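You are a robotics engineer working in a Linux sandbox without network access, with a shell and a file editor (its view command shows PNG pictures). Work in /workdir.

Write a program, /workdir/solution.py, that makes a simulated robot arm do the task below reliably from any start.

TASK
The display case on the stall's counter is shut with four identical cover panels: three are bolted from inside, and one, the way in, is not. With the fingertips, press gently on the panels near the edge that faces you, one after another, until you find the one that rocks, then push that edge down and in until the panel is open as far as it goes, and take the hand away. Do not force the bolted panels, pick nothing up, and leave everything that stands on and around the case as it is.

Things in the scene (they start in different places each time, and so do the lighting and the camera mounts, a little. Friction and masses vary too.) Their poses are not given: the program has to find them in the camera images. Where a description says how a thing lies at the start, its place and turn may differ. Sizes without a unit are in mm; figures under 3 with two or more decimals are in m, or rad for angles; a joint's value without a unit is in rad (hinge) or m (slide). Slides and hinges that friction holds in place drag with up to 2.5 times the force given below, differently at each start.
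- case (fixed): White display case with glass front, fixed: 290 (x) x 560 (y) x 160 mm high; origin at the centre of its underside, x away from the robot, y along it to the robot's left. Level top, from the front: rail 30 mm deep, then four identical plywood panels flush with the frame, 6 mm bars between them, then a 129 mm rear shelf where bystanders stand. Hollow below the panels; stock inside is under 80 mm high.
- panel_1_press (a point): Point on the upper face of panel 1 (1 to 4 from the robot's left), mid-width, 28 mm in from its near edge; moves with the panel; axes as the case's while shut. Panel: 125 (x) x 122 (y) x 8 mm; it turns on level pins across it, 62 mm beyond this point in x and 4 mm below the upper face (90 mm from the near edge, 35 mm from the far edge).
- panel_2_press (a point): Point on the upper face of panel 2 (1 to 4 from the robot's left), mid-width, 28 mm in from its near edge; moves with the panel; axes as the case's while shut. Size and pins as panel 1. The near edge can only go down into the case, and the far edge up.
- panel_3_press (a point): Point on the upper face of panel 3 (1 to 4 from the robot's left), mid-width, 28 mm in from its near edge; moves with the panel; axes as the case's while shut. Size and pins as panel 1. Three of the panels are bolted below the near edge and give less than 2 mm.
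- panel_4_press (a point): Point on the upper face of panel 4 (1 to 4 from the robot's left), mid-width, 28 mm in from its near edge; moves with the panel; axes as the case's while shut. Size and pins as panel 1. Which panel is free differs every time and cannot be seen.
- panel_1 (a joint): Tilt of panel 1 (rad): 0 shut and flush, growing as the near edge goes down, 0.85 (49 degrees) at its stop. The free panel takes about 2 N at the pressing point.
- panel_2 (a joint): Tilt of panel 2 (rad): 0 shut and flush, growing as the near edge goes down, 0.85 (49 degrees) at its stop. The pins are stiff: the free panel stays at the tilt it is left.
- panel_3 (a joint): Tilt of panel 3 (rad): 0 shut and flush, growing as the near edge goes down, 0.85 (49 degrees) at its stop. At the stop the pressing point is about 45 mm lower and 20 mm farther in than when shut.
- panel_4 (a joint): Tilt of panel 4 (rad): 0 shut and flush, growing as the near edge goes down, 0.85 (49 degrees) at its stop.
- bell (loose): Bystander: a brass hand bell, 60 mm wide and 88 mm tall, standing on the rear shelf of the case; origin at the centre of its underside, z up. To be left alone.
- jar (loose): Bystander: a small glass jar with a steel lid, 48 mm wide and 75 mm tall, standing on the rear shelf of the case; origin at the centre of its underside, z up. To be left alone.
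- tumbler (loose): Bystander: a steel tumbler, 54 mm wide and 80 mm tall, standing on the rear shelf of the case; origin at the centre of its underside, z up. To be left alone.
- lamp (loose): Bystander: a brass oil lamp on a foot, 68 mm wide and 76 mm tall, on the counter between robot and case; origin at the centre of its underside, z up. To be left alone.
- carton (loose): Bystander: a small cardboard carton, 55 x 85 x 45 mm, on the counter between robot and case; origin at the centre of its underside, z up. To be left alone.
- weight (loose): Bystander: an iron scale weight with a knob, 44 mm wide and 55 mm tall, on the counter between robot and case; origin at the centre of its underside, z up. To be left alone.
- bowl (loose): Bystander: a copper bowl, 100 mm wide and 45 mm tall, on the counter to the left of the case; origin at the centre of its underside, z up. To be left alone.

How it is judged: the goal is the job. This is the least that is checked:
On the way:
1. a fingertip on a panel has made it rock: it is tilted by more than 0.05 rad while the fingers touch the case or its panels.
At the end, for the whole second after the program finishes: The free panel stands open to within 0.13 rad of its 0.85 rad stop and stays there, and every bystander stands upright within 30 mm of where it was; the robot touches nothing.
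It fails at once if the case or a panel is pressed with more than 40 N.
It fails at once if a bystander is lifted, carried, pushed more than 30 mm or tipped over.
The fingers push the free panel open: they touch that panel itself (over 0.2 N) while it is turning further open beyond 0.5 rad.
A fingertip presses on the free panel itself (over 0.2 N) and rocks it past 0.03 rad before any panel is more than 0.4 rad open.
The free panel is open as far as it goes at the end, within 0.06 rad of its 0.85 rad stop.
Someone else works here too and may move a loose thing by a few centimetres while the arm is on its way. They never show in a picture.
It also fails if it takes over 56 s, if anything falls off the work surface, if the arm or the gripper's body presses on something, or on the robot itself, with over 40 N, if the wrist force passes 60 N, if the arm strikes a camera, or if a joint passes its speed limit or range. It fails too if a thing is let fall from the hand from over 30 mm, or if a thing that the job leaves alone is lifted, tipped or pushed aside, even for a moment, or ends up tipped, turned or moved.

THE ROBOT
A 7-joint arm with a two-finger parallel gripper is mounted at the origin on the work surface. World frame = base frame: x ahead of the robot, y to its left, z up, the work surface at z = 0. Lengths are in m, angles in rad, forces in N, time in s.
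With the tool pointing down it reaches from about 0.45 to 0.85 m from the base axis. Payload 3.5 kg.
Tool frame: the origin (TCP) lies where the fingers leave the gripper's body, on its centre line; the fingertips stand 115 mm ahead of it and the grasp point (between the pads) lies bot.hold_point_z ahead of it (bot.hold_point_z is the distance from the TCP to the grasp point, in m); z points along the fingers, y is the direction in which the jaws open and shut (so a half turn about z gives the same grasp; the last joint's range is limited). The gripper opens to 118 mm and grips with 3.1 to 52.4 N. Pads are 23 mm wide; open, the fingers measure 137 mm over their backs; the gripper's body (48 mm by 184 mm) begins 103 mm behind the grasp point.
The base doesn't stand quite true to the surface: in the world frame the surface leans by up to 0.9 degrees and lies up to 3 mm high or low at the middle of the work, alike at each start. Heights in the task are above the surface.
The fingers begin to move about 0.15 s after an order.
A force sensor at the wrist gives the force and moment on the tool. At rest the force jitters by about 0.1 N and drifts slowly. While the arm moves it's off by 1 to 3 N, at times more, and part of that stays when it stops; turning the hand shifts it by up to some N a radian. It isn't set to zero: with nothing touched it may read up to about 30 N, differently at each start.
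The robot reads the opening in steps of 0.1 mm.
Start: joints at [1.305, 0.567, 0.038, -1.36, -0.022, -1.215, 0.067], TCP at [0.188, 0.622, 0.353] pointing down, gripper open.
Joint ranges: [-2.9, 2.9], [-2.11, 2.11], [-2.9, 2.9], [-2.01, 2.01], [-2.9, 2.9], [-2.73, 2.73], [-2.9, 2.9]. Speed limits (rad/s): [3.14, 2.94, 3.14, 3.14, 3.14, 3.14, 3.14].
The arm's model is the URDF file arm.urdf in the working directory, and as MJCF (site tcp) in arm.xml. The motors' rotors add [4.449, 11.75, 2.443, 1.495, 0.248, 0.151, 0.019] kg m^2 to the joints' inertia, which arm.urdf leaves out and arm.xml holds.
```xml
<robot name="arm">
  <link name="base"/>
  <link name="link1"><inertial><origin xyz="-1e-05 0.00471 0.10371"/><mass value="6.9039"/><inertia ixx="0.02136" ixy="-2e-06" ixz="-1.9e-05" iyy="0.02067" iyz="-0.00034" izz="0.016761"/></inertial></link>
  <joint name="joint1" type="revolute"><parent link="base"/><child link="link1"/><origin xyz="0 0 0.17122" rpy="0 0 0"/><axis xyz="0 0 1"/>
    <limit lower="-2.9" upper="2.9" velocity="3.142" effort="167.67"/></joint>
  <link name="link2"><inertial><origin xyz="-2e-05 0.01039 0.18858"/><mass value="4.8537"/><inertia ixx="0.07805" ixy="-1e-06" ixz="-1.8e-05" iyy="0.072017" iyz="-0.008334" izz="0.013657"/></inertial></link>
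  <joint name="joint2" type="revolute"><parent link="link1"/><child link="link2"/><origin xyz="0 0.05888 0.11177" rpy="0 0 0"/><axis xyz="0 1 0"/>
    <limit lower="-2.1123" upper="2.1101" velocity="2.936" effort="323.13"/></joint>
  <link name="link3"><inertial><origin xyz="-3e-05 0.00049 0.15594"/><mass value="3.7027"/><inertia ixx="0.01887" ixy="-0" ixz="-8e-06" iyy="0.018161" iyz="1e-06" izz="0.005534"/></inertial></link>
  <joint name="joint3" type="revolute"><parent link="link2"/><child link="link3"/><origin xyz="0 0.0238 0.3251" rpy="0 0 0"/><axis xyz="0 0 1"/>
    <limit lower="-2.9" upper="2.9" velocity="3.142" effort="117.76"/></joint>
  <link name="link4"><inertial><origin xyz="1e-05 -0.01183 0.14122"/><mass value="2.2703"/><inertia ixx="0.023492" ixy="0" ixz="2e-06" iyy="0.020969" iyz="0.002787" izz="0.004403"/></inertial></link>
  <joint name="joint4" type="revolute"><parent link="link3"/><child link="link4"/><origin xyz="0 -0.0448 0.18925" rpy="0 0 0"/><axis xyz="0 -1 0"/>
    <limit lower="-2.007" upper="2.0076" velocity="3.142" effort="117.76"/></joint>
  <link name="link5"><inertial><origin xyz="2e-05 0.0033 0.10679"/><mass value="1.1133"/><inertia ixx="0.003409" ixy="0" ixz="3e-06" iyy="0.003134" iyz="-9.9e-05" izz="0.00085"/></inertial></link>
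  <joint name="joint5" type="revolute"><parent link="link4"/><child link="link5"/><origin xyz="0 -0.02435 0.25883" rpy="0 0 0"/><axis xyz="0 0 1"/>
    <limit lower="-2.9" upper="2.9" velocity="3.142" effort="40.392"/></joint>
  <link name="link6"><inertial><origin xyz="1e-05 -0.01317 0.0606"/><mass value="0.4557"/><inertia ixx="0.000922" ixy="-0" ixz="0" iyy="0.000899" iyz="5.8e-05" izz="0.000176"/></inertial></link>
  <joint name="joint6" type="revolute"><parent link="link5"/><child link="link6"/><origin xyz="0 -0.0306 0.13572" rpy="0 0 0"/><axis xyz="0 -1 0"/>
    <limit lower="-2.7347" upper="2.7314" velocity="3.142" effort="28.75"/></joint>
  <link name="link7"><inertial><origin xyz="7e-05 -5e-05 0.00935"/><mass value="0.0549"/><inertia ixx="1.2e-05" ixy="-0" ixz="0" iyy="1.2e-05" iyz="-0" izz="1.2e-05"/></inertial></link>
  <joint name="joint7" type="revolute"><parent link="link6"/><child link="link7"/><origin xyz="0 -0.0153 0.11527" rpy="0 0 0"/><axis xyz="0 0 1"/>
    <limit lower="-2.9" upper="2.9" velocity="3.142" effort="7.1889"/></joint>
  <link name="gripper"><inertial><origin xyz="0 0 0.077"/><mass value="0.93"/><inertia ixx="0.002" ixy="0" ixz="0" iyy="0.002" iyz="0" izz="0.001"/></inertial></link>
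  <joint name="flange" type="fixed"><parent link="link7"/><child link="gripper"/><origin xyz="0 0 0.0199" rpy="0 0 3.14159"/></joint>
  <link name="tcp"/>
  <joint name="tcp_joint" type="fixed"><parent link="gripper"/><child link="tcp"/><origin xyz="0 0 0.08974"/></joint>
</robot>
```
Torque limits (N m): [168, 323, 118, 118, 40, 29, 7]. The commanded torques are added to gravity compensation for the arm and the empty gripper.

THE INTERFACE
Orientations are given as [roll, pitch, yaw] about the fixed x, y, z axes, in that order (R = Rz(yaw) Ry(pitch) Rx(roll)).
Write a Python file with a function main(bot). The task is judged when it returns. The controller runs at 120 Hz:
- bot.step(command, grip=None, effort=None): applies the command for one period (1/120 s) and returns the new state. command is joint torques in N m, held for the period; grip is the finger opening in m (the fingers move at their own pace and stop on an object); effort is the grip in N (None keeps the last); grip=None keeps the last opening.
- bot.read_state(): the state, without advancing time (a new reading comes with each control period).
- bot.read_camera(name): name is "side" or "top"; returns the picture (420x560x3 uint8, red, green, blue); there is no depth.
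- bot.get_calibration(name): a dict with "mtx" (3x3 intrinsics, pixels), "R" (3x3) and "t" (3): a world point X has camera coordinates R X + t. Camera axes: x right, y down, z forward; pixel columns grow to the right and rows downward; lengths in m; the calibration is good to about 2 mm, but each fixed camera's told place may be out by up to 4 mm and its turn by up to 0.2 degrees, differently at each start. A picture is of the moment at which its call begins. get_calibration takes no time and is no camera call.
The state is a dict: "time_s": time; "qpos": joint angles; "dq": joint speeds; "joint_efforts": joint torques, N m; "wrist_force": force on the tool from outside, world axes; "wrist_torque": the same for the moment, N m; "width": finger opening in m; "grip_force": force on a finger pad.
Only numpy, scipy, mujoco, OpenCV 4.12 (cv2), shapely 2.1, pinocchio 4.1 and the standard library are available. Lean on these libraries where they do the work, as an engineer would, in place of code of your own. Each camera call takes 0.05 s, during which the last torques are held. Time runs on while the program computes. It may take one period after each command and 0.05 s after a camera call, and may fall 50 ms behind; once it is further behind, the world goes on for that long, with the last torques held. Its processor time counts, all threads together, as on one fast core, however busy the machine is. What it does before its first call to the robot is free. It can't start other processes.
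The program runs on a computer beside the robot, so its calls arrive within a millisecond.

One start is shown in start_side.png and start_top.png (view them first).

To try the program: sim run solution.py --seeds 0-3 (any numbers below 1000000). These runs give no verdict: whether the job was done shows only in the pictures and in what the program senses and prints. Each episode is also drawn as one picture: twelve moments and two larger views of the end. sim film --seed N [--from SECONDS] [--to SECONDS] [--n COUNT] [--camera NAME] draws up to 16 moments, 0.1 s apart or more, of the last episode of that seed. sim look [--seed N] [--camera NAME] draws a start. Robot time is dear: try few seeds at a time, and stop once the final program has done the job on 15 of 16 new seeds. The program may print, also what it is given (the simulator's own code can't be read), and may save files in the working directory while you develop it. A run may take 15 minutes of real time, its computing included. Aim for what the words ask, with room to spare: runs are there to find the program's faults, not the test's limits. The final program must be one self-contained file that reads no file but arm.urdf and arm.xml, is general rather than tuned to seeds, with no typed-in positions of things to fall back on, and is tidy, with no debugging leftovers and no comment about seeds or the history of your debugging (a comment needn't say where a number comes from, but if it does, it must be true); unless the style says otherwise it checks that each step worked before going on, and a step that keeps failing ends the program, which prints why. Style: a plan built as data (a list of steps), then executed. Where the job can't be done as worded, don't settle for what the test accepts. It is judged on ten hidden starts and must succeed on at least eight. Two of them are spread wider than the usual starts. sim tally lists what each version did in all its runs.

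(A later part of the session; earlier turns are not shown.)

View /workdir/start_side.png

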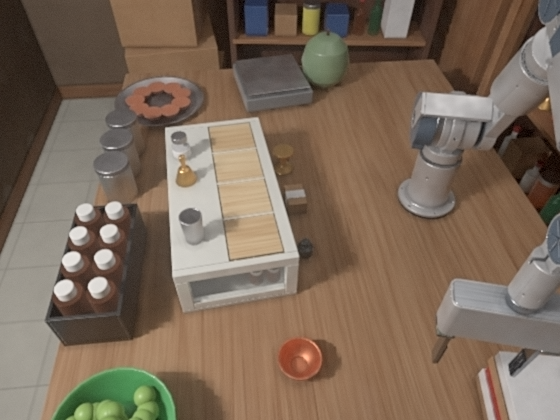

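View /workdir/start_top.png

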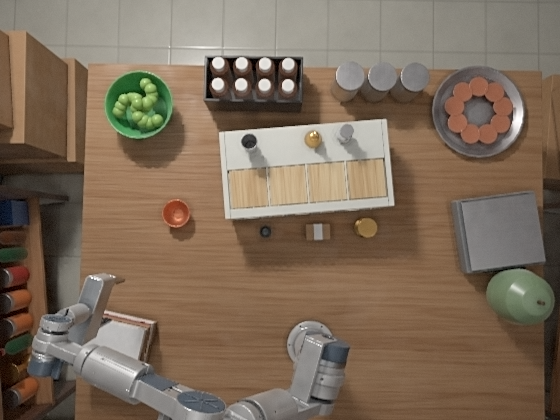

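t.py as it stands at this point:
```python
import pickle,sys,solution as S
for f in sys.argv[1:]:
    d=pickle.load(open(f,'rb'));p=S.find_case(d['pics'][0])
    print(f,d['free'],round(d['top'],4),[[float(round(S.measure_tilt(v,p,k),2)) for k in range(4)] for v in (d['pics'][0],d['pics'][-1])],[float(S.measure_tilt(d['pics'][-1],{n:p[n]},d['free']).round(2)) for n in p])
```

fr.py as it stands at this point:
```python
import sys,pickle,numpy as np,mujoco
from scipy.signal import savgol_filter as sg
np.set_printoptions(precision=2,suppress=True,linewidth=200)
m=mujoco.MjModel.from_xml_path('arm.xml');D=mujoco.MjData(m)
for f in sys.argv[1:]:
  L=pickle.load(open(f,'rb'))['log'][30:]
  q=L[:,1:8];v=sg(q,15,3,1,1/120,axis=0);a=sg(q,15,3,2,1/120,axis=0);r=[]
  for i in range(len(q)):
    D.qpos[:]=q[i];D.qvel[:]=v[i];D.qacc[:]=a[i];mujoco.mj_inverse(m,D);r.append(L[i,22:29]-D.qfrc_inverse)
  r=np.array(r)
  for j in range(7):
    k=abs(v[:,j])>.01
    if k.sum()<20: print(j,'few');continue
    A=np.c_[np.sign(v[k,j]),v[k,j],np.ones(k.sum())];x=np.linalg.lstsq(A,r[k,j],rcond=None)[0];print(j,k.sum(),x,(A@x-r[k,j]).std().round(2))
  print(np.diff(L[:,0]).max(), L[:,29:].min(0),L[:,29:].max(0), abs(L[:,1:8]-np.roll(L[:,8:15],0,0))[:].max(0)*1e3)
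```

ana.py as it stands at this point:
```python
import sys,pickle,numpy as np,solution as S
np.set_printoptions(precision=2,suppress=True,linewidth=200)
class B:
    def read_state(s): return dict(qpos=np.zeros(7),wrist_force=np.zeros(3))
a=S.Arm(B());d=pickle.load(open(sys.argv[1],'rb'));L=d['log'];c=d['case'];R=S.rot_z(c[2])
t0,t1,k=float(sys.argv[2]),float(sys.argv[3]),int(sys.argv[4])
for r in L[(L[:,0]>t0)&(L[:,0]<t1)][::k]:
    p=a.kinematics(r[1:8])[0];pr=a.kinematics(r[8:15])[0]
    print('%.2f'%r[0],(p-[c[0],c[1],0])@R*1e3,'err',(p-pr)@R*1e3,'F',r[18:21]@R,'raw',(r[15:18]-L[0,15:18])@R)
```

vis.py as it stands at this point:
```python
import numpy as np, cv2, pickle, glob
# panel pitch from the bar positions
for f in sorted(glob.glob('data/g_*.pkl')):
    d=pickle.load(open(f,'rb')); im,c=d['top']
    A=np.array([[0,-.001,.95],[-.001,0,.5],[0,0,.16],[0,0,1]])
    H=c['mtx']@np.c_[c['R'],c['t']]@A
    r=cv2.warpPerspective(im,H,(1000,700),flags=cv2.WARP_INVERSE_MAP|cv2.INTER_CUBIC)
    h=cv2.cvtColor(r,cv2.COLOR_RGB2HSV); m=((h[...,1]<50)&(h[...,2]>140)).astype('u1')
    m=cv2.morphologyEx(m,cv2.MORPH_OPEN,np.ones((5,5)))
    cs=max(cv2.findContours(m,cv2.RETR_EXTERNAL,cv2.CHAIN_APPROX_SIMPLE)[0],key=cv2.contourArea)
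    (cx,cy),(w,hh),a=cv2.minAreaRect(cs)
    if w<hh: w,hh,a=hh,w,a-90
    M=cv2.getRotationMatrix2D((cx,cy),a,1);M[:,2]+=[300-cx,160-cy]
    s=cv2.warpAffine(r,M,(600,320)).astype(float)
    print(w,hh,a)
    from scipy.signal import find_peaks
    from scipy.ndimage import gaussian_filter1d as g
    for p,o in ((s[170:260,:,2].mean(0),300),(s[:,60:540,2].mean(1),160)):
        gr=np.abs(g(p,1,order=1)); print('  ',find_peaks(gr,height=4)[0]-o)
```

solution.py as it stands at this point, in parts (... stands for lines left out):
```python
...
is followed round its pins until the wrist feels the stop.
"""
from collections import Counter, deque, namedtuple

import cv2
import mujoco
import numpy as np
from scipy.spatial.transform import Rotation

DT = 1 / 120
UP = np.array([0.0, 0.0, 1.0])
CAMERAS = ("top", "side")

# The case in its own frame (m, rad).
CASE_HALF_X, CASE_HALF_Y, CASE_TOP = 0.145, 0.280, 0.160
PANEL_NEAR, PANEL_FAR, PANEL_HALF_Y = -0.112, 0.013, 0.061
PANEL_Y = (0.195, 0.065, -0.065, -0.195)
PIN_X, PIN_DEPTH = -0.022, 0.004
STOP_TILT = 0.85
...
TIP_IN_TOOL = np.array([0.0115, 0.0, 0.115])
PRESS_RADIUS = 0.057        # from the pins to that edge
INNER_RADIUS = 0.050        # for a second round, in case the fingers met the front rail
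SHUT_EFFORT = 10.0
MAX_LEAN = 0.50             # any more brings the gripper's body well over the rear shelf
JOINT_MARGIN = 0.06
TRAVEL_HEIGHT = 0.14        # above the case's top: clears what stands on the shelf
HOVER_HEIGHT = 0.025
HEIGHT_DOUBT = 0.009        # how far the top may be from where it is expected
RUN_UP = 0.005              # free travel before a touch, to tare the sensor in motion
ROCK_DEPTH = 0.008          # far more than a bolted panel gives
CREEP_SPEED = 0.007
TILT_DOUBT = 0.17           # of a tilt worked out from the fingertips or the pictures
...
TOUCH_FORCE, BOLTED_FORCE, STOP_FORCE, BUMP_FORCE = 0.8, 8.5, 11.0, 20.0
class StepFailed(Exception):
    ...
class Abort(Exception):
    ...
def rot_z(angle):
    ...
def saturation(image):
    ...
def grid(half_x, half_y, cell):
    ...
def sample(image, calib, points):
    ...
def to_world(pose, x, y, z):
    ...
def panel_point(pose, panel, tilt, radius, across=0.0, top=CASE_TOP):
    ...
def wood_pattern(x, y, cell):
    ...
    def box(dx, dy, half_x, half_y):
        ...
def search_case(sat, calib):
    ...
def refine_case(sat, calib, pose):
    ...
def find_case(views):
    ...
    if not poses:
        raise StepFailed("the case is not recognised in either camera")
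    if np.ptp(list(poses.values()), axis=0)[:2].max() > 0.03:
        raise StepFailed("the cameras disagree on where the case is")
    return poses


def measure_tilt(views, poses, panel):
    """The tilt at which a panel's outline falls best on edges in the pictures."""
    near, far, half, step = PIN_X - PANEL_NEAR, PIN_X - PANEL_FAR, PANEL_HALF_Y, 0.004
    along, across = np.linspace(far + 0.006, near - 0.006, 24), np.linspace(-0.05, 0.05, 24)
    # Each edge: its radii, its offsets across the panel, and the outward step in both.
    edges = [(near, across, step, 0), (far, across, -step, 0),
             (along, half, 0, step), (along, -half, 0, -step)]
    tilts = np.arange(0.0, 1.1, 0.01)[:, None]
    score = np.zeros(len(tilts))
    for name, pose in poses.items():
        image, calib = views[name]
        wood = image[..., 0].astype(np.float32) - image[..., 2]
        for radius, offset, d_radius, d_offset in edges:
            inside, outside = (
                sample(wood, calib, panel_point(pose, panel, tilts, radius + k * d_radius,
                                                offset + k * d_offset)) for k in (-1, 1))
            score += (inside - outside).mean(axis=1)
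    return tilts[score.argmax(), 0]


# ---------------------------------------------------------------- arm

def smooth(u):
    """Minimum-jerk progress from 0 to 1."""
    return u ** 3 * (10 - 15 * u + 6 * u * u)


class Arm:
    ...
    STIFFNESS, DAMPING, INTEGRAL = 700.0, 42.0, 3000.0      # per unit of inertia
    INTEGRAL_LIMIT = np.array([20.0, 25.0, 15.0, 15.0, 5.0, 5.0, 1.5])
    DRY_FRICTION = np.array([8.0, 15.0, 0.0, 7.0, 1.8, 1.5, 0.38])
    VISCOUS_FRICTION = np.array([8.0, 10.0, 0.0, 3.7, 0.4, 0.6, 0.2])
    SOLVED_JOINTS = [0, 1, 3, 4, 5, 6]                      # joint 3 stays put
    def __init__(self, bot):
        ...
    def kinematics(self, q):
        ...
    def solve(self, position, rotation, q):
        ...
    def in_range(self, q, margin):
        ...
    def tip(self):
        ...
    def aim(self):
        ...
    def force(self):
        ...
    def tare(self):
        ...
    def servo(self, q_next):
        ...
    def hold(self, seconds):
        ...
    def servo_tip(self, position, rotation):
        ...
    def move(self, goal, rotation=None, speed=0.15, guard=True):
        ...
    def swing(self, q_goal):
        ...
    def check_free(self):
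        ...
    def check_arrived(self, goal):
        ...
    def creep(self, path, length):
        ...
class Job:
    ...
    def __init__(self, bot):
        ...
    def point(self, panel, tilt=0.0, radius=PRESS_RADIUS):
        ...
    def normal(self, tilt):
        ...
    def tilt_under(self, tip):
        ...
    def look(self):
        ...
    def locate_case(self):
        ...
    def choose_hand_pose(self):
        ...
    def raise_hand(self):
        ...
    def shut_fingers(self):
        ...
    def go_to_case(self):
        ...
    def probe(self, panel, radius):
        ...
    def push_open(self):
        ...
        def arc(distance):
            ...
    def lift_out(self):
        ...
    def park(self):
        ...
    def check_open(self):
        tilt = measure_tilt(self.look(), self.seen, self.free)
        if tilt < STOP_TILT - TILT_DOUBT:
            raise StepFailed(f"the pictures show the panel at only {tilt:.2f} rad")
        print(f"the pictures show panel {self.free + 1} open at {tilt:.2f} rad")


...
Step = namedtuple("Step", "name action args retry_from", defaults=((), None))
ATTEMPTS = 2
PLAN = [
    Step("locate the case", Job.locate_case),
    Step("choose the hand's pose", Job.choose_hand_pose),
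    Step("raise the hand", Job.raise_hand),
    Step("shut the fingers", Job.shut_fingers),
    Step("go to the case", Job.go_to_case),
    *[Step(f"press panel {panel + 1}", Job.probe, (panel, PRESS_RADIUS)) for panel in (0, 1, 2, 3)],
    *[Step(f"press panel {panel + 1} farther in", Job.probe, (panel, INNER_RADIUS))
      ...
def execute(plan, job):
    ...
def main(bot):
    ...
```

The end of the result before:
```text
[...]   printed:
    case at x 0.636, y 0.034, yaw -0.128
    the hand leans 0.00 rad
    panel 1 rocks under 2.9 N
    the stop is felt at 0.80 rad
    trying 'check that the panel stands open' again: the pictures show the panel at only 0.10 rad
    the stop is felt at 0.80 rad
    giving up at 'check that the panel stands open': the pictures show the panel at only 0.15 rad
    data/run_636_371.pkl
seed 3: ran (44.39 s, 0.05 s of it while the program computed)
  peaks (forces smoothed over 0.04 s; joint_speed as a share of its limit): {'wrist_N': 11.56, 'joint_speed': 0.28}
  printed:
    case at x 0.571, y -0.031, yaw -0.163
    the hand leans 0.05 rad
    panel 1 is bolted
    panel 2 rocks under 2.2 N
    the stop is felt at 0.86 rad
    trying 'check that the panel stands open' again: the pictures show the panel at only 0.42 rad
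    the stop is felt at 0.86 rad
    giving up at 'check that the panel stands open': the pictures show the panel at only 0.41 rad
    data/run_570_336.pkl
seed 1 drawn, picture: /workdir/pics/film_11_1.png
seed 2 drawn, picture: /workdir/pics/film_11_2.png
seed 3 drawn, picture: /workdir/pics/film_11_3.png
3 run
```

```bash
cd /workdir; cat > ov.py <<'E'
import pickle,sys,numpy as np,cv2,solution as S
rows=[]
for f in sys.argv[1:]:
    d=pickle.load(open(f,'rb'));p=S.find_case(d['pics'][0]);r=[]
    for n in p:
        im,c=d['pics'][-1][n]
        def pr(X): u=(X@c['R'].T+c['t'])@c['mtx'].T; return u[...,:2]/u[...,2:]
        o=(pr(S.panel_point(p[n],d['free'],.4,.03))-45).astype(int)
        cr=cv2.resize(im[o[1]:o[1]+90,o[0]:o[0]+90],None,fx=4,fy=4,interpolation=cv2.INTER_CUBIC);r.append(cr.copy())
        P=pr(S.panel_point(p[n],d['free'],.85,np.array([.09,.09,-.035,-.035]),np.array([-.061,.061,.061,-.061])))
        cv2.polylines(cr,[((P-o+.5)*4).astype(np.int32)],True,(0,0,255),1);r.append(cr)
    rows.append(np.hstack(r))
cv2.imwrite('pics/ov.png',np.vstack(rows)[...,::-1])
E
python3 ov.py data/run*.pkl
```

View /workdir/pics/ov.png

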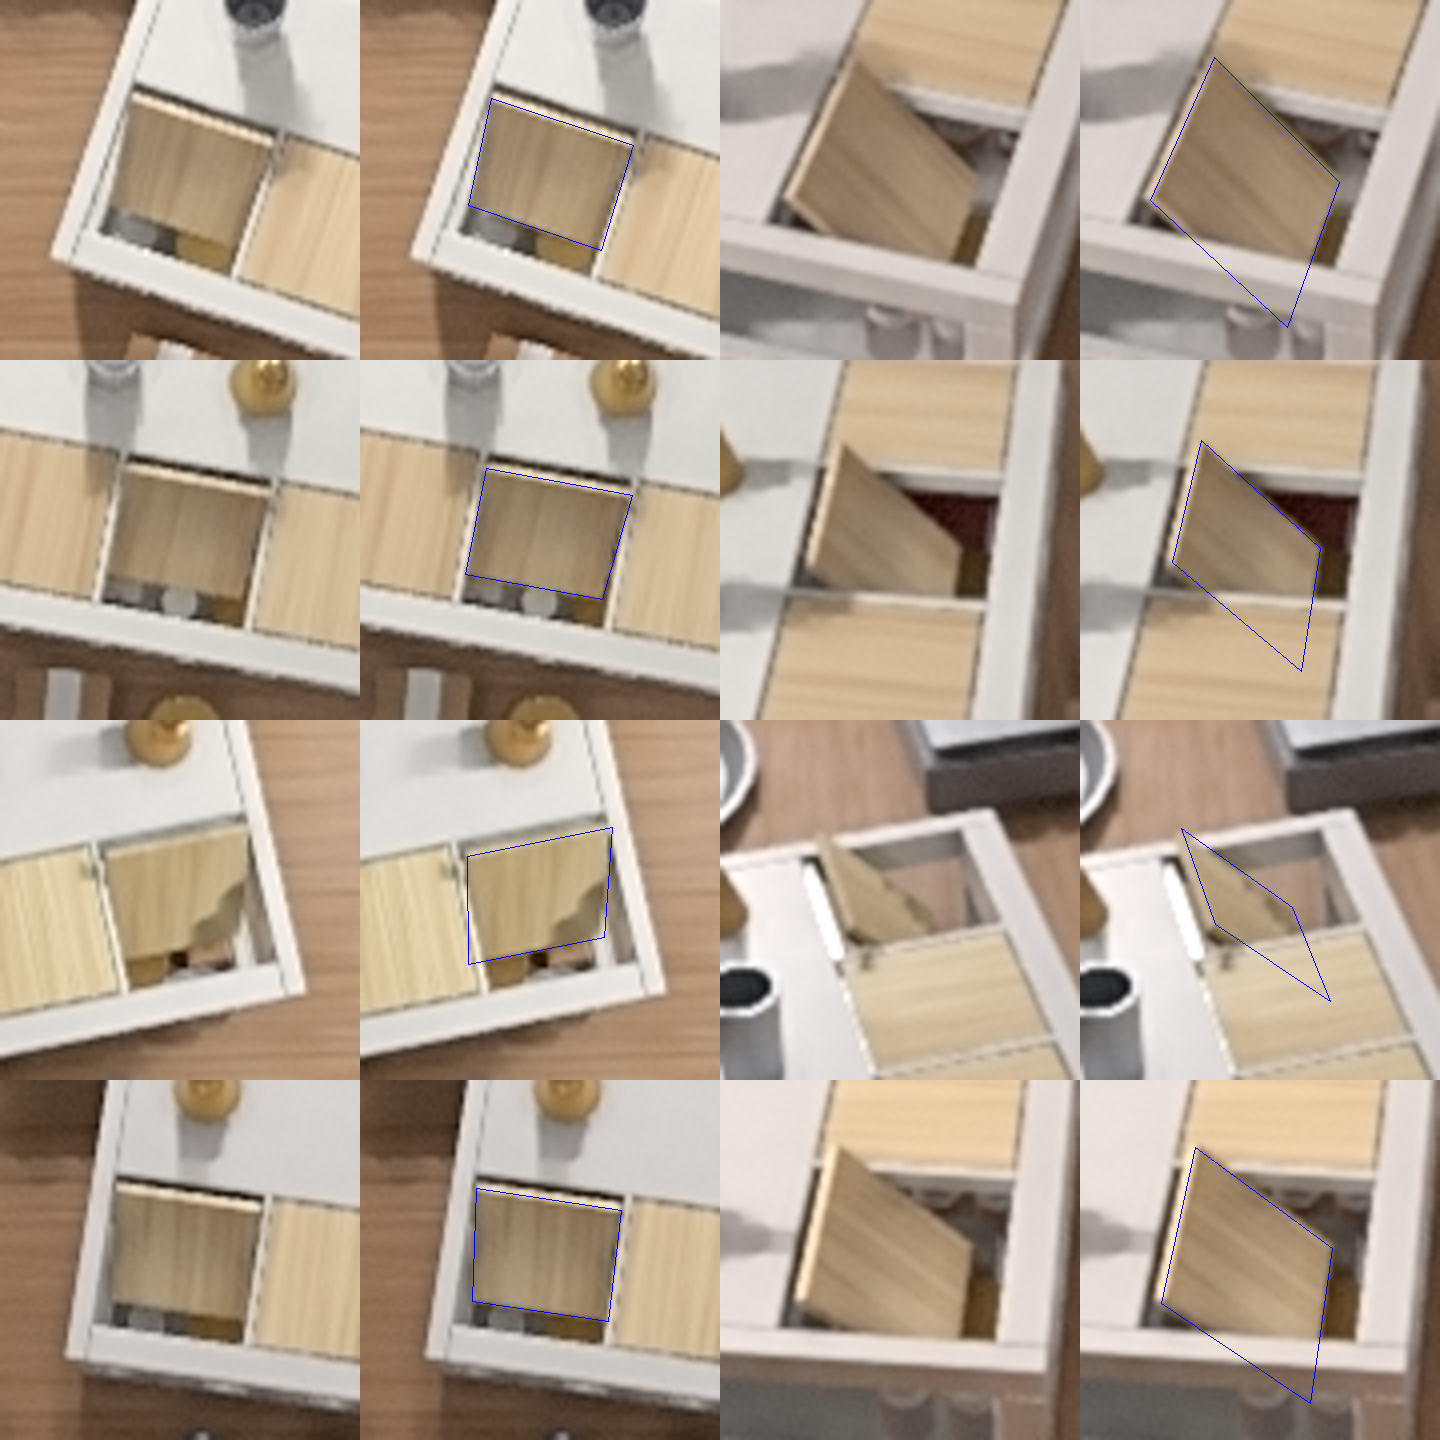

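```bash
cd /workdir; cat > ed.py <<'E'
s=open('solution.py').read()
a=s.index("def measure_tilt");b=s.index("# ---------------------------------------------------------------- arm")
s=s[:a]+'''def measure_tilt(image, calib, pose, panel):
    """Tilt of a panel, from how far its near edge has drawn back as seen from above.

    Trial edges go from steep to flat, so they sweep over the plain wood of the panel
    before they meet the real edge, and whatever lies beyond that does not matter.
    """
    tilts = np.arange(STOP_TILT + 0.25, 0.0, -0.01)
    across = np.linspace(-0.8, 0.8, 25) * PANEL_HALF_Y
    inside, outside = (
        sample(image.astype(np.float32), calib,
               panel_point(pose, panel, tilts[:, None], PIN_X - PANEL_NEAR + step, across))
        for step in (-0.005, 0.005))
    contrast = np.median(np.linalg.norm(inside - outside, axis=2), axis=1)
    edges, _ = find_peaks(contrast, height=20, prominence=5)
    return tilts[edges[0]] if len(edges) else 0.0


'''+s[b:]
s=s.replace("from scipy.spatial","from scipy.signal import find_peaks\nfrom scipy.spatial")
s=s.replace('''measure_tilt(self.look(), self.seen, self.free)''','''measure_tilt(*self.look()["top"], self.seen.get("top", self.case), self.free)''')
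s=s.replace("the pictures show","the picture shows")
open('solution.py','w').write(s)
E
python3 ed.py; cat > t.py <<'E'
import pickle,sys,solution as S
o=S.find_peaks
def fp(c,**k):
    r=o(c,**k); 
    if len(r[0]) and r[0][0]<45: print('   floor',c[:max(1,r[0][0]-12)].max().round(),'peak',c[r[0][0]].round(),end=' ')
    return r
S.find_peaks=fp
for f in sys.argv[1:]:
    d=pickle.load(open(f,'rb'));p=S.find_case(d['pics'][0])
    print(f,d['free'],round(d['top'],4),[[float(round(S.measure_tilt(*v['top'],p['top'],k),2)) for k in range(4)] for v in (d['pics'][0],d['pics'][-1])])
E
python3 t.py data/run*.pkl; python3 fr.py data/run_570_678.pkl; python3 ana.py data/run_570_678.pkl 3.5 12 12;  python3 ana.py data/run_570_678.pkl 20 36 24
```

```text
   floor 7.0 peak 79.0 data/run_536_168.pkl 0 0.16 [[0.41, 0.41, 0.42, 0.4], [0.85, 0.41, 0.42, 0.42]]
   floor 5.0 peak 54.0 data/run_570_336.pkl 1 0.1563 [[0.43, 0.43, 0.43, 0.44], [0.44, 0.87, 0.42, 0.44]]
   floor 4.0 peak 88.0 data/run_570_678.pkl 3 0.1553 [[0.41, 0.37, 0.39, 0.41], [0.41, 0.4, 0.4, 0.87]]
   floor 5.0 peak 101.0 data/run_636_371.pkl 0 0.1577 [[0.5, 0.48, 0.49, 0.52], [0.86, 0.49, 0.46, 0.5]]
0 2095 [ 8.94  7.87 -0.05] 0.54
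1 3907 [16.72 11.78 -0.13] 0.88
2 few
3 2786 [7.81 4.59 0.02] 0.25
4 1077 [ 2.05  0.1  -0.01] 0.09
5 4619 [1.7  0.68 0.03] 0.23
6 2072 [ 0.42  0.19 -0.  ] 0.04
0.10840000000000316 [-10.64  -9.37  -7.56  -6.97  -2.07  -0.51  -0.17] [ 8.93 10.17  8.66  3.7   2.55  1.97  0.45] [ 1.6   0.83  0.6   2.68  7.24  8.07 26.49]
3.51 [-73.87 254.69 301.81] err [0.02 0.07 0.01] F [-0.43 -0.5  -0.57] raw [-1.39 -0.03  0.47]
3.61 [-75.03 230.38 301.15] err [0.01 0.02 0.01] F [-0.43 -0.63 -1.26] raw [-0.39 -0.27 -0.88]
3.71 [-76.63 212.96 300.58] err [ 0.01 -0.03 -0.03] F [-0.62 -0.6  -0.91] raw [-0.4  -0.29 -0.35]
3.81 [-77.95 201.97 300.23] err [ 0.03 -0.11 -0.02] F [-0.19 -0.23 -0.17] raw [-0.77 -0.16 -0.06]
3.91 [-78.71 196.42 300.07] err [ 0.04 -0.23  0.01] F [-0.75 -0.25  0.08] raw [-1.11 -0.03  0.45]
4.01 [-78.99 194.77 300.04] err [-0.   -0.3   0.03] F [-0.66  0.16 -0.01] raw [-0.83  0.5   0.06]
4.11 [-78.99 194.75 300.01] err [ 0.01 -0.25  0.01] F [-0.48  0.27 -0.07] raw [-0.36  0.53  0.21]
4.21 [-78.99 194.73 300.02] err [ 0.01 -0.27  0.12] F [0.09 0.04 0.07] raw [-0.43  0.37  0.35]
4.31 [-79.   194.74 297.73] err [ 0.   -0.26  0.03] F [0.13 0.17 0.45] raw [-0.38  0.14  0.5 ]
4.41 [-78.99 194.77 290.79] err [ 0.01 -0.23 -0.07] F [-0.04  0.14  1.02] raw [-0.84  0.37  1.56]
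4.51 [-79.03 194.82 278.77] err [-0.03 -0.18 -0.  ] F [0.27 0.2  0.85] raw [-0.53  0.38  0.88]
4.61 [-79.09 194.9  262.32] err [-0.09 -0.1   0.03] F [ 0.38 -0.42  0.92] raw [-0.15 -0.04  1.07]
4.71 [-79.14 195.   243.35] err [-0.14  0.    0.04] F [ 0.49 -0.9  -0.43] raw [-0.1  -0.98 -0.29]
4.81 [-79.11 195.13 224.3 ] err [-0.11  0.13  0.07] F [ 0.14 -0.1   0.07] raw [-0.45  0.31  0.43]
4.91 [-79.14 195.25 207.5 ] err [-0.14  0.25  0.05] F [ 0.04 -0.12 -0.43] raw [-0.86  0.11 -0.46]
5.01 [-79.13 195.33 194.98] err [-0.13  0.33  0.03] F [-0.4  -0.41 -0.03] raw [-0.98  0.26 -0.04]
5.11 [-79.12 195.38 187.64] err [-0.12  0.38 -0.03] F [ 0.07  0.28 -0.38] raw [-0.4   0.27 -0.04]
5.21 [-79.11 195.42 185.02] err [-0.11  0.42 -0.14] F [0.23 0.18 0.15] raw [-0.4   0.35  0.16]
5.31 [-79.12 195.65 184.92] err [-0.12  0.65 -0.08] F [0.15 0.21 0.21] raw [-0.56  0.62  0.51]
5.41 [-79.16 195.81 184.89] err [-0.16  0.81 -0.01] F [-0.1  -0.05  0.25] raw [-0.64  0.31  0.79]
5.51 [-79.25 195.41 182.31] err [-0.25  0.41 -0.27] F [-0.11 -0.06  0.1 ] raw [-0.59  0.33  0.51]
5.61 [-78.91 194.53 177.76] err [ 0.09 -0.47 -0.12] F [-0.22  0.01 -0.36] raw [-0.77  0.53 -0.03]
5.71 [-78.84 194.54 174.55] err [ 0.16 -0.46  0.07] F [-0.33 -0.23 -0.64] raw [-0.82  0.19 -0.43]
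5.81 [-78.79 194.55 174.16] err [ 0.21 -0.45  0.16] F [-0.27 -0.32  0.  ] raw [-0.8   0.19  0.31]
5.91 [-78.78 194.57 174.16] err [ 0.22 -0.43  0.21] F [-0.01  0.    0.2 ] raw [-0.72  0.23  0.26]
6.01 [-79.16 194.46 173.39] err [-0.16 -0.54  0.05] F [-0.62 -0.16 -0.03] raw [-1.04  0.16  0.36]
6.11 [-78.8  194.57 172.59] err [ 0.2  -0.43 -0.05] F [0.21 0.12 0.03] raw [-0.76  0.38  0.28]
6.21 [-78.72 194.62 171.92] err [ 0.28 -0.38 -0.02] F [0.04 0.15 0.01] raw [-0.87  0.31  0.42]
6.31 [-78.77 194.59 171.25] err [ 0.23 -0.41  0.01] F [-0.11  0.09 -0.19] raw [-0.83  0.24  0.37]
6.41 [-78.76 194.6  170.58] err [ 0.24 -0.4   0.04] F [-0.28  0.15 -0.02] raw [-0.96  0.34  0.41]
6.51 [-78.84 194.59 169.85] err [ 0.16 -0.41  0.01] F [ 0.09 -0.06 -0.24] raw [-0.53  0.1   0.24]
6.61 [-78.84 194.61 169.19] err [ 0.16 -0.39  0.05] F [ 0.18  0.09 -0.21] raw [-0.6   0.37  0.06]
6.71 [-78.85 194.62 168.49] err [ 0.15 -0.38  0.05] F [-0.01 -0.01  0.08] raw [-0.86  0.27  0.54]
6.81 [-78.84 194.62 167.8 ] err [ 0.16 -0.38  0.05] F [ 0.25  0.12 -0.22] raw [-0.36  0.51  0.08]
6.91 [-78.84 194.62 167.09] err [ 0.16 -0.38  0.05] F [ 0.19  0.12 -0.11] raw [-0.66  0.29  0.09]
7.01 [-78.86 194.64 166.4 ] err [ 0.14 -0.36  0.05] F [ 0.42  0.05 -0.05] raw [-0.45  0.09  0.33]
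7.11 [-78.86 194.65 165.7 ] err [ 0.14 -0.35  0.06] F [ 0.36 -0.    0.08] raw [-0.32  0.53  0.46]
7.21 [-78.9  194.63 164.97] err [ 0.1  -0.37  0.03] F [-0.04 -0.12 -0.13] raw [-0.73 -0.02  0.19]
7.31 [-78.87 194.66 164.28] err [ 0.13 -0.34  0.03] F [ 0.13 -0.22 -0.04] raw [-0.65  0.24  0.63]
7.41 [-78.86 194.67 163.58] err [ 0.14 -0.33  0.04] F [ 0.04 -0.28  0.07] raw [-0.77 -0.12  0.51]
7.51 [-78.87 194.66 162.91] err [ 0.13 -0.34  0.07] F [-0.09 -0.04  0.15] raw [-1.01  0.05  0.6 ]
7.61 [-78.89 194.68 162.16] err [ 0.11 -0.32  0.02] F [-0.07 -0.01 -0.05] raw [-0.77  0.36  0.2 ]
7.71 [-78.82 194.69 161.5 ] err [ 0.18 -0.31  0.06] F [ 0.2  -0.21  0.05] raw [-0.38  0.27  0.34]
7.81 [-78.87 194.69 160.79] err [ 0.13 -0.31  0.05] F [ 0.14 -0.17  0.34] raw [-0.42  0.29  0.52]
7.91 [-78.88 194.71 160.08] err [ 0.12 -0.29  0.04] F [ 0.26 -0.18  0.06] raw [-0.47  0.01  0.33]
8.01 [-78.9  194.71 159.38] err [ 0.1  -0.29  0.04] F [ 0.32 -0.19  0.35] raw [-0.59  0.11  0.59]
8.11 [-78.88 194.72 158.69] err [ 0.12 -0.28  0.04] F [ 0.26 -0.18  0.31] raw [-0.47  0.05  0.47]
8.21 [-78.98 194.97 157.92] err [ 0.02 -0.03 -0.02] F [0.45 0.08 0.02] raw [-0.49  0.53  0.19]
8.31 [-79.14 195.32 157.19] err [-0.14  0.32 -0.06] F [-0.02  0.11  0.24] raw [-0.73  0.39  0.61]
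8.41 [-79.14 195.32 156.6 ] err [-0.14  0.32  0.06] F [ 0.03 -0.06  1.87] raw [-0.82  0.31  2.2 ]
8.51 [-79.13 195.32 156.37] err [-0.13  0.32  0.23] F [-0.68  0.23  8.04] raw [-1.74  0.35 10.26]
8.61 [-79.28 196.21 158.49] err [-0.28  1.21 -0.58] F [ 0.17  0.37 -3.29] raw [-0.71  0.64 -0.72]
8.71 [-79.36 196.97 166.62] err [-0.36  1.97 -0.57] F [ 0.23 -0.07 -3.05] raw [-0.66 -0.02 -0.25]
8.81 [-79.43 196.87 176.53] err [-0.43  1.87 -0.51] F [ 0.53 -0.04 -2.31] raw [-0.3   0.1   0.57]
8.91 [-79.54 196.79 183.11] err [-0.54  1.79 -0.48] F [-0.03 -0.28 -2.01] raw [-1.17  0.03  0.38]
9.01 [-79.67 196.74 184.55] err [-0.67  1.74 -0.45] F [ 0.15  0.05 -2.44] raw [-1.03  0.22 -0.15]
9.11 [-79.66 196.75 184.55] err [-0.66  1.75 -0.45] F [ 0.25 -0.03 -2.63] raw [-0.61  0.06 -0.04]
9.21 [-79.27 195.61 184.76] err [-0.27  1.26 -0.23] F [ 0.19  0.48 -0.12] raw [-0.74  0.72  0.46]
9.31 [-78.18 189.79 185.47] err [ 0.82 -0.68  0.59] F [0.59 1.02 0.05] raw [-0.28  1.05  0.08]
9.41 [-78.97 180.28 185.16] err [ 0.03 -1.49  0.53] F [-0.14  0.67 -0.44] raw [-0.71  1.24 -0.34]
9.51 [-79.42 166.97 184.55] err [-0.42 -1.19  0.3 ] F [ 0.09  0.65 -0.31] raw [-0.85  0.74  0.09]
9.61 [-79.16 150.13 183.9 ] err [-0.16 -0.47  0.14] F [0.08 0.87 0.48] raw [-0.97  0.87  0.43]
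9.71 [-79.08 130.8  183.28] err [-0.08 -0.04  0.07] F [0.63 0.15 0.4 ] raw [-0.38  0.62  0.72]
9.81 [-78.98 110.86 182.73] err [ 0.02 -0.13  0.08] F [ 0.21 -0.76  0.89] raw [-0.14 -0.51  1.13]
9.91 [-79.    93.11 182.14] err [ 0.   -0.06 -0.01] F [ 0.14 -0.47 -0.13] raw [-0.76 -0.14  0.06]
10.01 [-78.98  79.15 181.89] err [ 0.02 -0.03  0.13] F [ 0.37 -0.25 -0.39] raw [-0.42 -0.18  0.16]
10.11 [-79.04  70.12 181.71] err [-0.04  0.06  0.21] F [ 0.68 -0.53  0.13] raw [-0.68 -0.22  0.79]
10.21 [-79.19  65.89 181.54] err [-0.19  0.08  0.16] F [ 0.62 -0.25  0.32] raw [-0.26 -0.22  0.52]
10.31 [-79.22  65.11 181.53] err [-0.22  0.11  0.17] F [ 0.44 -0.25 -0.18] raw [-0.55  0.13  0.05]
10.41 [-79.22  65.1  181.54] err [-0.22  0.1   0.17] F [ 0.41 -0.04 -0.13] raw [-0.4   0.24  0.24]
10.51 [-78.9   65.12 180.5 ] err [ 0.1   0.12 -0.04] F [0.29 0.08 0.45] raw [ 0.1  -0.02  0.61]
10.61 [-78.83  65.19 176.38] err [ 0.17  0.19 -0.31] F [ 0.24  0.16 -0.15] raw [-0.05  0.11 -0.12]
10.71 [-78.92  65.27 172.03] err [ 0.08  0.27 -0.12] F [-0.35 -0.07 -0.15] raw [-0.56  0.02  0.04]
10.81 [-78.95  65.31 170.38] err [ 0.05  0.31 -0.  ] F [-0.22  0.17 -0.18] raw [-0.82  0.06 -0.03]
10.91 [-78.91  65.3  170.41] err [0.09 0.3  0.04] F [0.08 0.04 0.22] raw [-0.28  0.08  0.29]
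11.01 [-78.97  65.31 170.19] err [0.03 0.31 0.14] F [ 0.04 -0.16  0.14] raw [-0.61  0.01  0.11]
11.11 [-79.06  65.31 169.24] err [-0.06  0.31 -0.11] F [-0.12  0.1  -0.02] raw [-0.35  0.28  0.24]
11.21 [-79.04  65.33 168.48] err [-0.04  0.33 -0.17] F [-0.05  0.01 -0.  ] raw [-0.51  0.02  0.44]
11.31 [-79.01  65.36 167.82] err [-0.01  0.36 -0.13] F [-0.02 -0.11 -0.06] raw [-0.49  0.11  0.15]
11.41 [-79.    65.36 167.19] err [-0.    0.36 -0.07] F [ 0.21 -0.12 -0.05] raw [-0.28 -0.   -0.14]
11.51 [-79.05  65.37 166.49] err [-0.05  0.37 -0.07] F [ 0.05 -0.22 -0.06] raw [-0.33 -0.23  0.05]
11.61 [-79.02  65.37 165.82] err [-0.02  0.37 -0.03] F [-0.05 -0.04  0.04] raw [-0.68  0.12  0.16]
11.71 [-79.02  65.39 165.09] err [-0.02  0.39 -0.06] F [-0.14 -0.24 -0.22] raw [-0.36 -0.13 -0.  ]
11.81 [-79.03  65.42 164.41] err [-0.03  0.42 -0.04] F [-0.11 -0.09 -0.25] raw [-0.66  0.1  -0.13]
11.91 [-79.01  64.89 163.75] err [-0.01 -0.11 -0.  ] F [-0.09 -0.01  0.07] raw [-0.49  0.13  0.3 ]
20.01 [ -78.88 -194.52  169.44] err [0.12 0.48 0.17] F [-0.2   0.44 -0.16] raw [-0.47  0.27 -0.18]
20.21 [ -78.92 -194.5   169.11] err [0.08 0.5  0.21] F [-0.01  0.03  0.33] raw [-0.86  0.34  0.32]
20.41 [ -78.71 -194.52  167.31] err [ 0.29  0.48 -0.19] F [ 0.16 -0.09 -0.03] raw [-0.51  0.24 -0.1 ]
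20.61 [ -78.79 -194.46  165.99] err [ 0.21  0.54 -0.11] F [-0.15 -0.28  0.3 ] raw [-0.67 -0.17  0.12]
20.81 [ -79.09 -195.16  164.69] err [-0.09 -0.16 -0.01] F [-0.25 -0.38  0.57] raw [-0.85 -0.27  0.48]
21.01 [ -79.06 -195.14  163.33] err [-0.06 -0.14  0.03] F [-0.05 -0.12  0.35] raw [-0.57  0.14  0.27]
21.21 [ -79.06 -195.07  161.91] err [-0.06 -0.07  0.01] F [ 0.06 -0.24  0.17] raw [-0.5 -0.1  0.2]
21.41 [ -79.02 -195.04  160.51] err [-0.02 -0.04  0.01] F [-0.04 -0.15  0.32] raw [-0.45  0.04  0.19]
21.61 [ -79.03 -194.97  159.1 ] err [-0.03  0.03  0.  ] F [-0.   -0.09  0.51] raw [-0.71  0.06  0.65]
21.81 [ -78.99 -194.98  157.7 ] err [ 0.01  0.02 -0.  ] F [0.17 0.11 0.51] raw [-0.49  0.1   0.61]
22.01 [ -78.98 -194.97  156.31] err [0.02 0.03 0.01] F [-0.16 -0.01  0.32] raw [-0.52  0.23  0.06]
22.21 [ -78.98 -194.95  155.04] err [0.02 0.05 0.14] F [-0.23  0.13  3.14] raw [-0.74  0.25  3.03]
22.41 [ -79.06 -194.97  153.57] err [-0.06  0.03  0.08] F [-0.51 -0.11  3.18] raw [-0.89  0.65  2.92]
22.61 [ -79.09 -194.97  152.11] err [-0.09  0.03  0.01] F [-0.27  0.77  3.5 ] raw [-0.82  0.86  3.38]
22.81 [ -79.06 -194.93  150.7 ] err [-0.06  0.07 -0.  ] F [-0.48  0.32  3.31] raw [-0.88  0.52  3.17]
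23.01 [ -79.07 -195.    149.3 ] err [-0.07 -0.    0.  ] F [-0.07  1.3   3.46] raw [-0.41  1.79  3.37]
23.21 [ -79.01 -194.99  147.89] err [-0.01  0.01 -0.  ] F [-0.02  1.56  3.28] raw [-0.43  1.76  3.21]
23.41 [ -78.91 -194.97  146.46] err [ 0.09  0.03 -0.04] F [0.04 1.16 3.38] raw [-0.55  1.34  3.35]
23.61 [ -78.8  -194.97  145.09] err [ 0.2   0.03 -0.01] F [0.18 1.38 3.26] raw [-0.26  1.51  3.12]
23.81 [ -78.66 -194.98  143.7 ] err [ 0.34  0.02 -0.  ] F [0.75 1.13 3.28] raw [0.22 1.16 3.22]
24.01 [ -78.51 -194.98  142.31] err [0.49 0.02 0.01] F [1.34 1.53 3.34] raw [0.75 1.53 3.34]
24.21 [ -78.81 -195.37  140.99] err [ 0.19 -0.37  0.09] F [1.27 1.38 3.59] raw [0.76 1.48 3.48]
24.41 [ -78.7  -195.37  139.54] err [ 0.3  -0.37  0.04] F [1.45 0.83 3.27] raw [0.97 1.   3.23]
24.61 [ -78.76 -195.33  138.22] err [ 0.24 -0.33  0.03] F [ 1.53 -0.03  3.  ] raw [1.06 0.03 2.65]
24.81 [ -78.97 -195.22  137.11] err [-0.34 -0.22  0.14] F [ 1.58 -0.24  3.38] raw [ 1.26 -0.2   3.54]
25.01 [ -78.55 -195.24  135.85] err [-0.36 -0.24  0.22] F [0.39 0.18 3.13] raw [-0.15 -0.12  3.08]
25.21 [ -78.16 -195.2   134.56] err [-0.43 -0.2   0.25] F [-0.68 -0.39  3.17] raw [-1.36 -0.29  3.23]
25.41 [ -77.69 -195.15  133.25] err [-0.46 -0.15  0.26] F [-1.83 -0.73  2.77] raw [-2.28 -0.67  2.46]
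25.61 [ -77.18 -195.13  131.92] err [-0.48 -0.13  0.23] F [-2.5  -0.74  2.48] raw [-3.02 -0.66  2.47]
25.81 [ -76.57 -195.09  130.59] err [-0.43 -0.09  0.19] F [-3.12 -1.01  2.09] raw [-3.79 -0.65  2.08]
26.01 [ -75.93 -195.06  129.19] err [-0.39 -0.06  0.07] F [-3.42 -1.1   1.99] raw [-3.89 -0.76  1.82]
26.21 [ -75.29 -195.03  127.84] err [-0.37 -0.03 -0.01] F [-3.73 -0.79  1.57] raw [-3.96 -0.64  1.48]
26.41 [ -74.59 -194.98  126.46] err [-0.34  0.02 -0.14] F [-3.8  -1.16  1.55] raw [-4.37 -1.07  1.36]
26.61 [ -73.91 -194.94  125.06] err [-0.34  0.06 -0.3 ] F [-3.67 -1.39  1.46] raw [-4.31 -1.27  1.23]
26.81 [ -73.22 -194.88  123.66] err [-0.37  0.12 -0.48] F [-3.44 -2.13  1.99] raw [-3.78 -2.01  1.96]
27.01 [ -72.49 -194.81  122.26] err [-0.4   0.19 -0.67] F [-2.78 -2.44  2.04] raw [-3.3  -2.17  1.99]
27.21 [ -71.51 -194.77  121.22] err [-0.2   0.23 -0.52] F [-4.1  -1.16  1.26] raw [-4.6  -1.09  0.96]
27.41 [ -70.62 -194.79  120.37] err [-0.11  0.21 -0.2 ] F [-4.23 -0.15  1.01] raw [-4.87  0.11  0.95]
27.61 [ -69.93 -194.73  119.39] err [-0.27  0.27 -0.03] F [-4.3  -0.56  0.99] raw [-4.7  -0.42  1.04]
27.81 [ -69.28 -194.64  118.39] err [-0.48  0.36  0.11] F [-3.98 -1.41  1.43] raw [-4.49 -1.22  1.5 ]
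28.01 [ -68.41 -194.65  117.22] err [-0.51  0.35  0.05] F [-4.06 -1.06  1.23] raw [-4.46 -0.94  1.24]
28.21 [ -67.25 -194.66  115.97] err [-0.27  0.34 -0.1 ] F [-4.05 -0.2   0.8 ] raw [-4.42  0.04  0.79]
28.41 [ -66.5  -194.65  115.03] err [-0.41  0.35  0.05] F [-3.7  -0.97  0.88] raw [-4.19 -0.36  0.82]
28.61 [ -65.49 -194.74  113.82] err [-0.3   0.26 -0.09] F [-4.21  0.51  0.75] raw [-4.71  0.65  0.75]
28.81 [ -64.46 -194.76  112.81] err [-0.2   0.24 -0.05] F [-4.3   0.6   0.49] raw [-4.87  0.59  0.33]
29.01 [ -63.41 -194.81  111.81] err [-0.11  0.19 -0.02] F [-4.19  1.04  0.43] raw [-4.64  1.34  0.53]
29.21 [ -62.39 -194.82  110.82] err [-0.07  0.18 -0.01] F [-4.31  1.12  0.24] raw [-4.78  1.2   0.07]
29.41 [ -61.39 -194.83  109.81] err [-0.08  0.17 -0.04] F [-4.54  0.98  0.22] raw [-4.99  1.6   0.23]
29.61 [ -61.24 -194.93  109.92] err [0.04 0.07 0.13] F [ 0.21  0.03 -1.17] raw [-4.32  0.85  0.14]
29.81 [ -64.25 -195.57  114.4 ] err [ 1.87 -0.57  0.36] F [ 5.05 -1.66 -1.99] raw [-1.11  0.2   0.14]
30.01 [ -65.1  -195.55  114.78] err [ 1.67 -0.55  0.17] F [ 5.55 -1.69 -2.06] raw [-0.45  0.22  0.38]
30.21 [ -64.79 -195.74  117.63] err [ 2.19 -0.74 -0.15] F [ 0.43  0.17 -0.64] raw [-0.19  0.51 -0.58]
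30.41 [ -67.84 -196.27  134.77] err [ 0.31 -1.27 -0.12] F [ 0.64  0.53 -0.51] raw [ 0.25  0.45 -0.56]
30.61 [ -70.38 -195.75  167.96] err [ 0.   -0.75 -0.03] F [ 0.69 -0.1   0.19] raw [-0.24  0.28  0.77]
30.81 [ -73.13 -195.07  210.33] err [ 0.12 -0.07 -0.1 ] F [-0.62 -0.7   1.  ] raw [-1.31 -0.95  1.13]
31.01 [ -75.93 -194.92  251.35] err [ 0.1   0.08 -0.1 ] F [ 0.22 -0.73  0.05] raw [-0.72 -0.29 -0.13]
31.21 [ -78.01 -194.87  280.87] err [ 0.01  0.13 -0.05] F [0.3  0.48 0.47] raw [-0.6   0.59  0.51]
31.41 [ -78.88 -194.82  293.96] err [0.02 0.18 0.05] F [ 0.07 -0.07  0.66] raw [-0.45 -0.15  0.98]
31.61 [ -78.99 -194.8   295.28] err [ 0.01  0.2  -0.04] F [-0.03 -0.15  0.11] raw [-0.8  -0.15  0.39]
31.81 [ -78.95 -194.7   295.29] err [-0.43 -0.36 -0.03] F [-0.22 -0.25 -0.18] raw [-1.07 -0.36  0.12]
32.01 [ -73.41 -187.78  295.7 ] err [ 0.02 -0.42  0.28] F [-0.36 -0.32 -0.3 ] raw [-1.2  -0.41  0.13]
32.21 [ -59.46 -167.8   295.73] err [ 0.57 -0.09  0.07] F [-0.38 -0.54 -0.27] raw [-1.27 -0.29  0.39]
32.41 [ -37.97 -130.13  296.04] err [ 0.06  0.79 -0.04] F [ 0.26 -0.11 -0.98] raw [-0.51  0.51 -0.04]
32.61 [-10.87 -73.54 296.66] err [ 0.04  0.44 -0.  ] F [ 0.39 -0.89 -0.81] raw [-0.19 -0.91 -0.01]
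32.81 [ 14.66   3.96 297.3 ] err [ 0.01 -0.01 -0.03] F [0.53 0.2  0.48] raw [0.4  0.07 0.74]
33.01 [ 30.32 100.95 297.98] err [-0.01  0.46 -0.04] F [-0.65  0.89  1.05] raw [-1.69  1.45  2.01]
33.21 [ 28.69 209.33 298.66] err [-0.03  0.08 -0.  ] F [ 1.   -0.55 -0.14] raw [-0.08 -0.86  0.25]
33.41 [  6.04 320.6  299.2 ] err [ 0.   -0.07  0.  ] F [ 0.31  0.44 -1.88] raw [-0.4   1.01 -0.98]
33.61 [-35.98 424.17 299.59] err [ 0.08 -0.16  0.01] F [ 0.21  1.06 -0.19] raw [-0.05  0.53  0.7 ]
33.81 [-90.71 511.73 299.82] err [ 0.09 -0.1  -0.  ] F [ 0.96  0.62 -0.71] raw [ 0.48  1.36 -0.53]
34.01 [-148.31  578.64  299.95] err [ 0.11 -0.1   0.  ] F [ 0.38 -0.6  -0.25] raw [-0.46 -0.08 -0.28]
34.21 [-199.07  624.74  300.05] err [ 0.18 -0.14  0.05] F [-0.44 -0.03 -0.64] raw [-0.97 -0.16  0.04]
34.41 [-236.01  652.79  300.06] err [ 0.36 -0.17  0.05] F [-0.25  0.29 -0.86] raw [-0.96  0.82 -0.36]
34.61 [-256.78  666.9   300.06] err [ 0.49 -0.13  0.05] F [0.22 0.07 0.07] raw [-0.5   0.27  0.53]
34.81 [-263.85  671.5   300.12] err [ 0.53 -0.05  0.12] F [ 0.58 -0.13 -0.31] raw [0.05 0.13 0.13]
35.01 [-264.31  671.74  300.11] err [ 0.54 -0.11  0.11] F [ 0.92 -0.2  -0.23] raw [ 0.16 -0.16  0.33]
35.21 [-264.31  671.74  300.11] err [ 0.55 -0.12  0.11] F [ 0.84 -0.02 -0.28] raw [0.07 0.04 0.16]
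35.51 [-262.3   670.48  300.21] err [0.12 0.81 0.12] F [-0.21  0.23  0.37] raw [-0.19  0.1   0.7 ]
35.71 [-246.4   653.07  300.67] err [-1.52 -0.23 -0.04] F [-0.57  0.06  1.08] raw [-0.47 -0.23  1.27]
35.91 [-208.37  613.44  301.91] err [-0.79 -0.19 -0.03] F [-1.    1.16  0.76] raw [-0.83  1.29  1.32]
```

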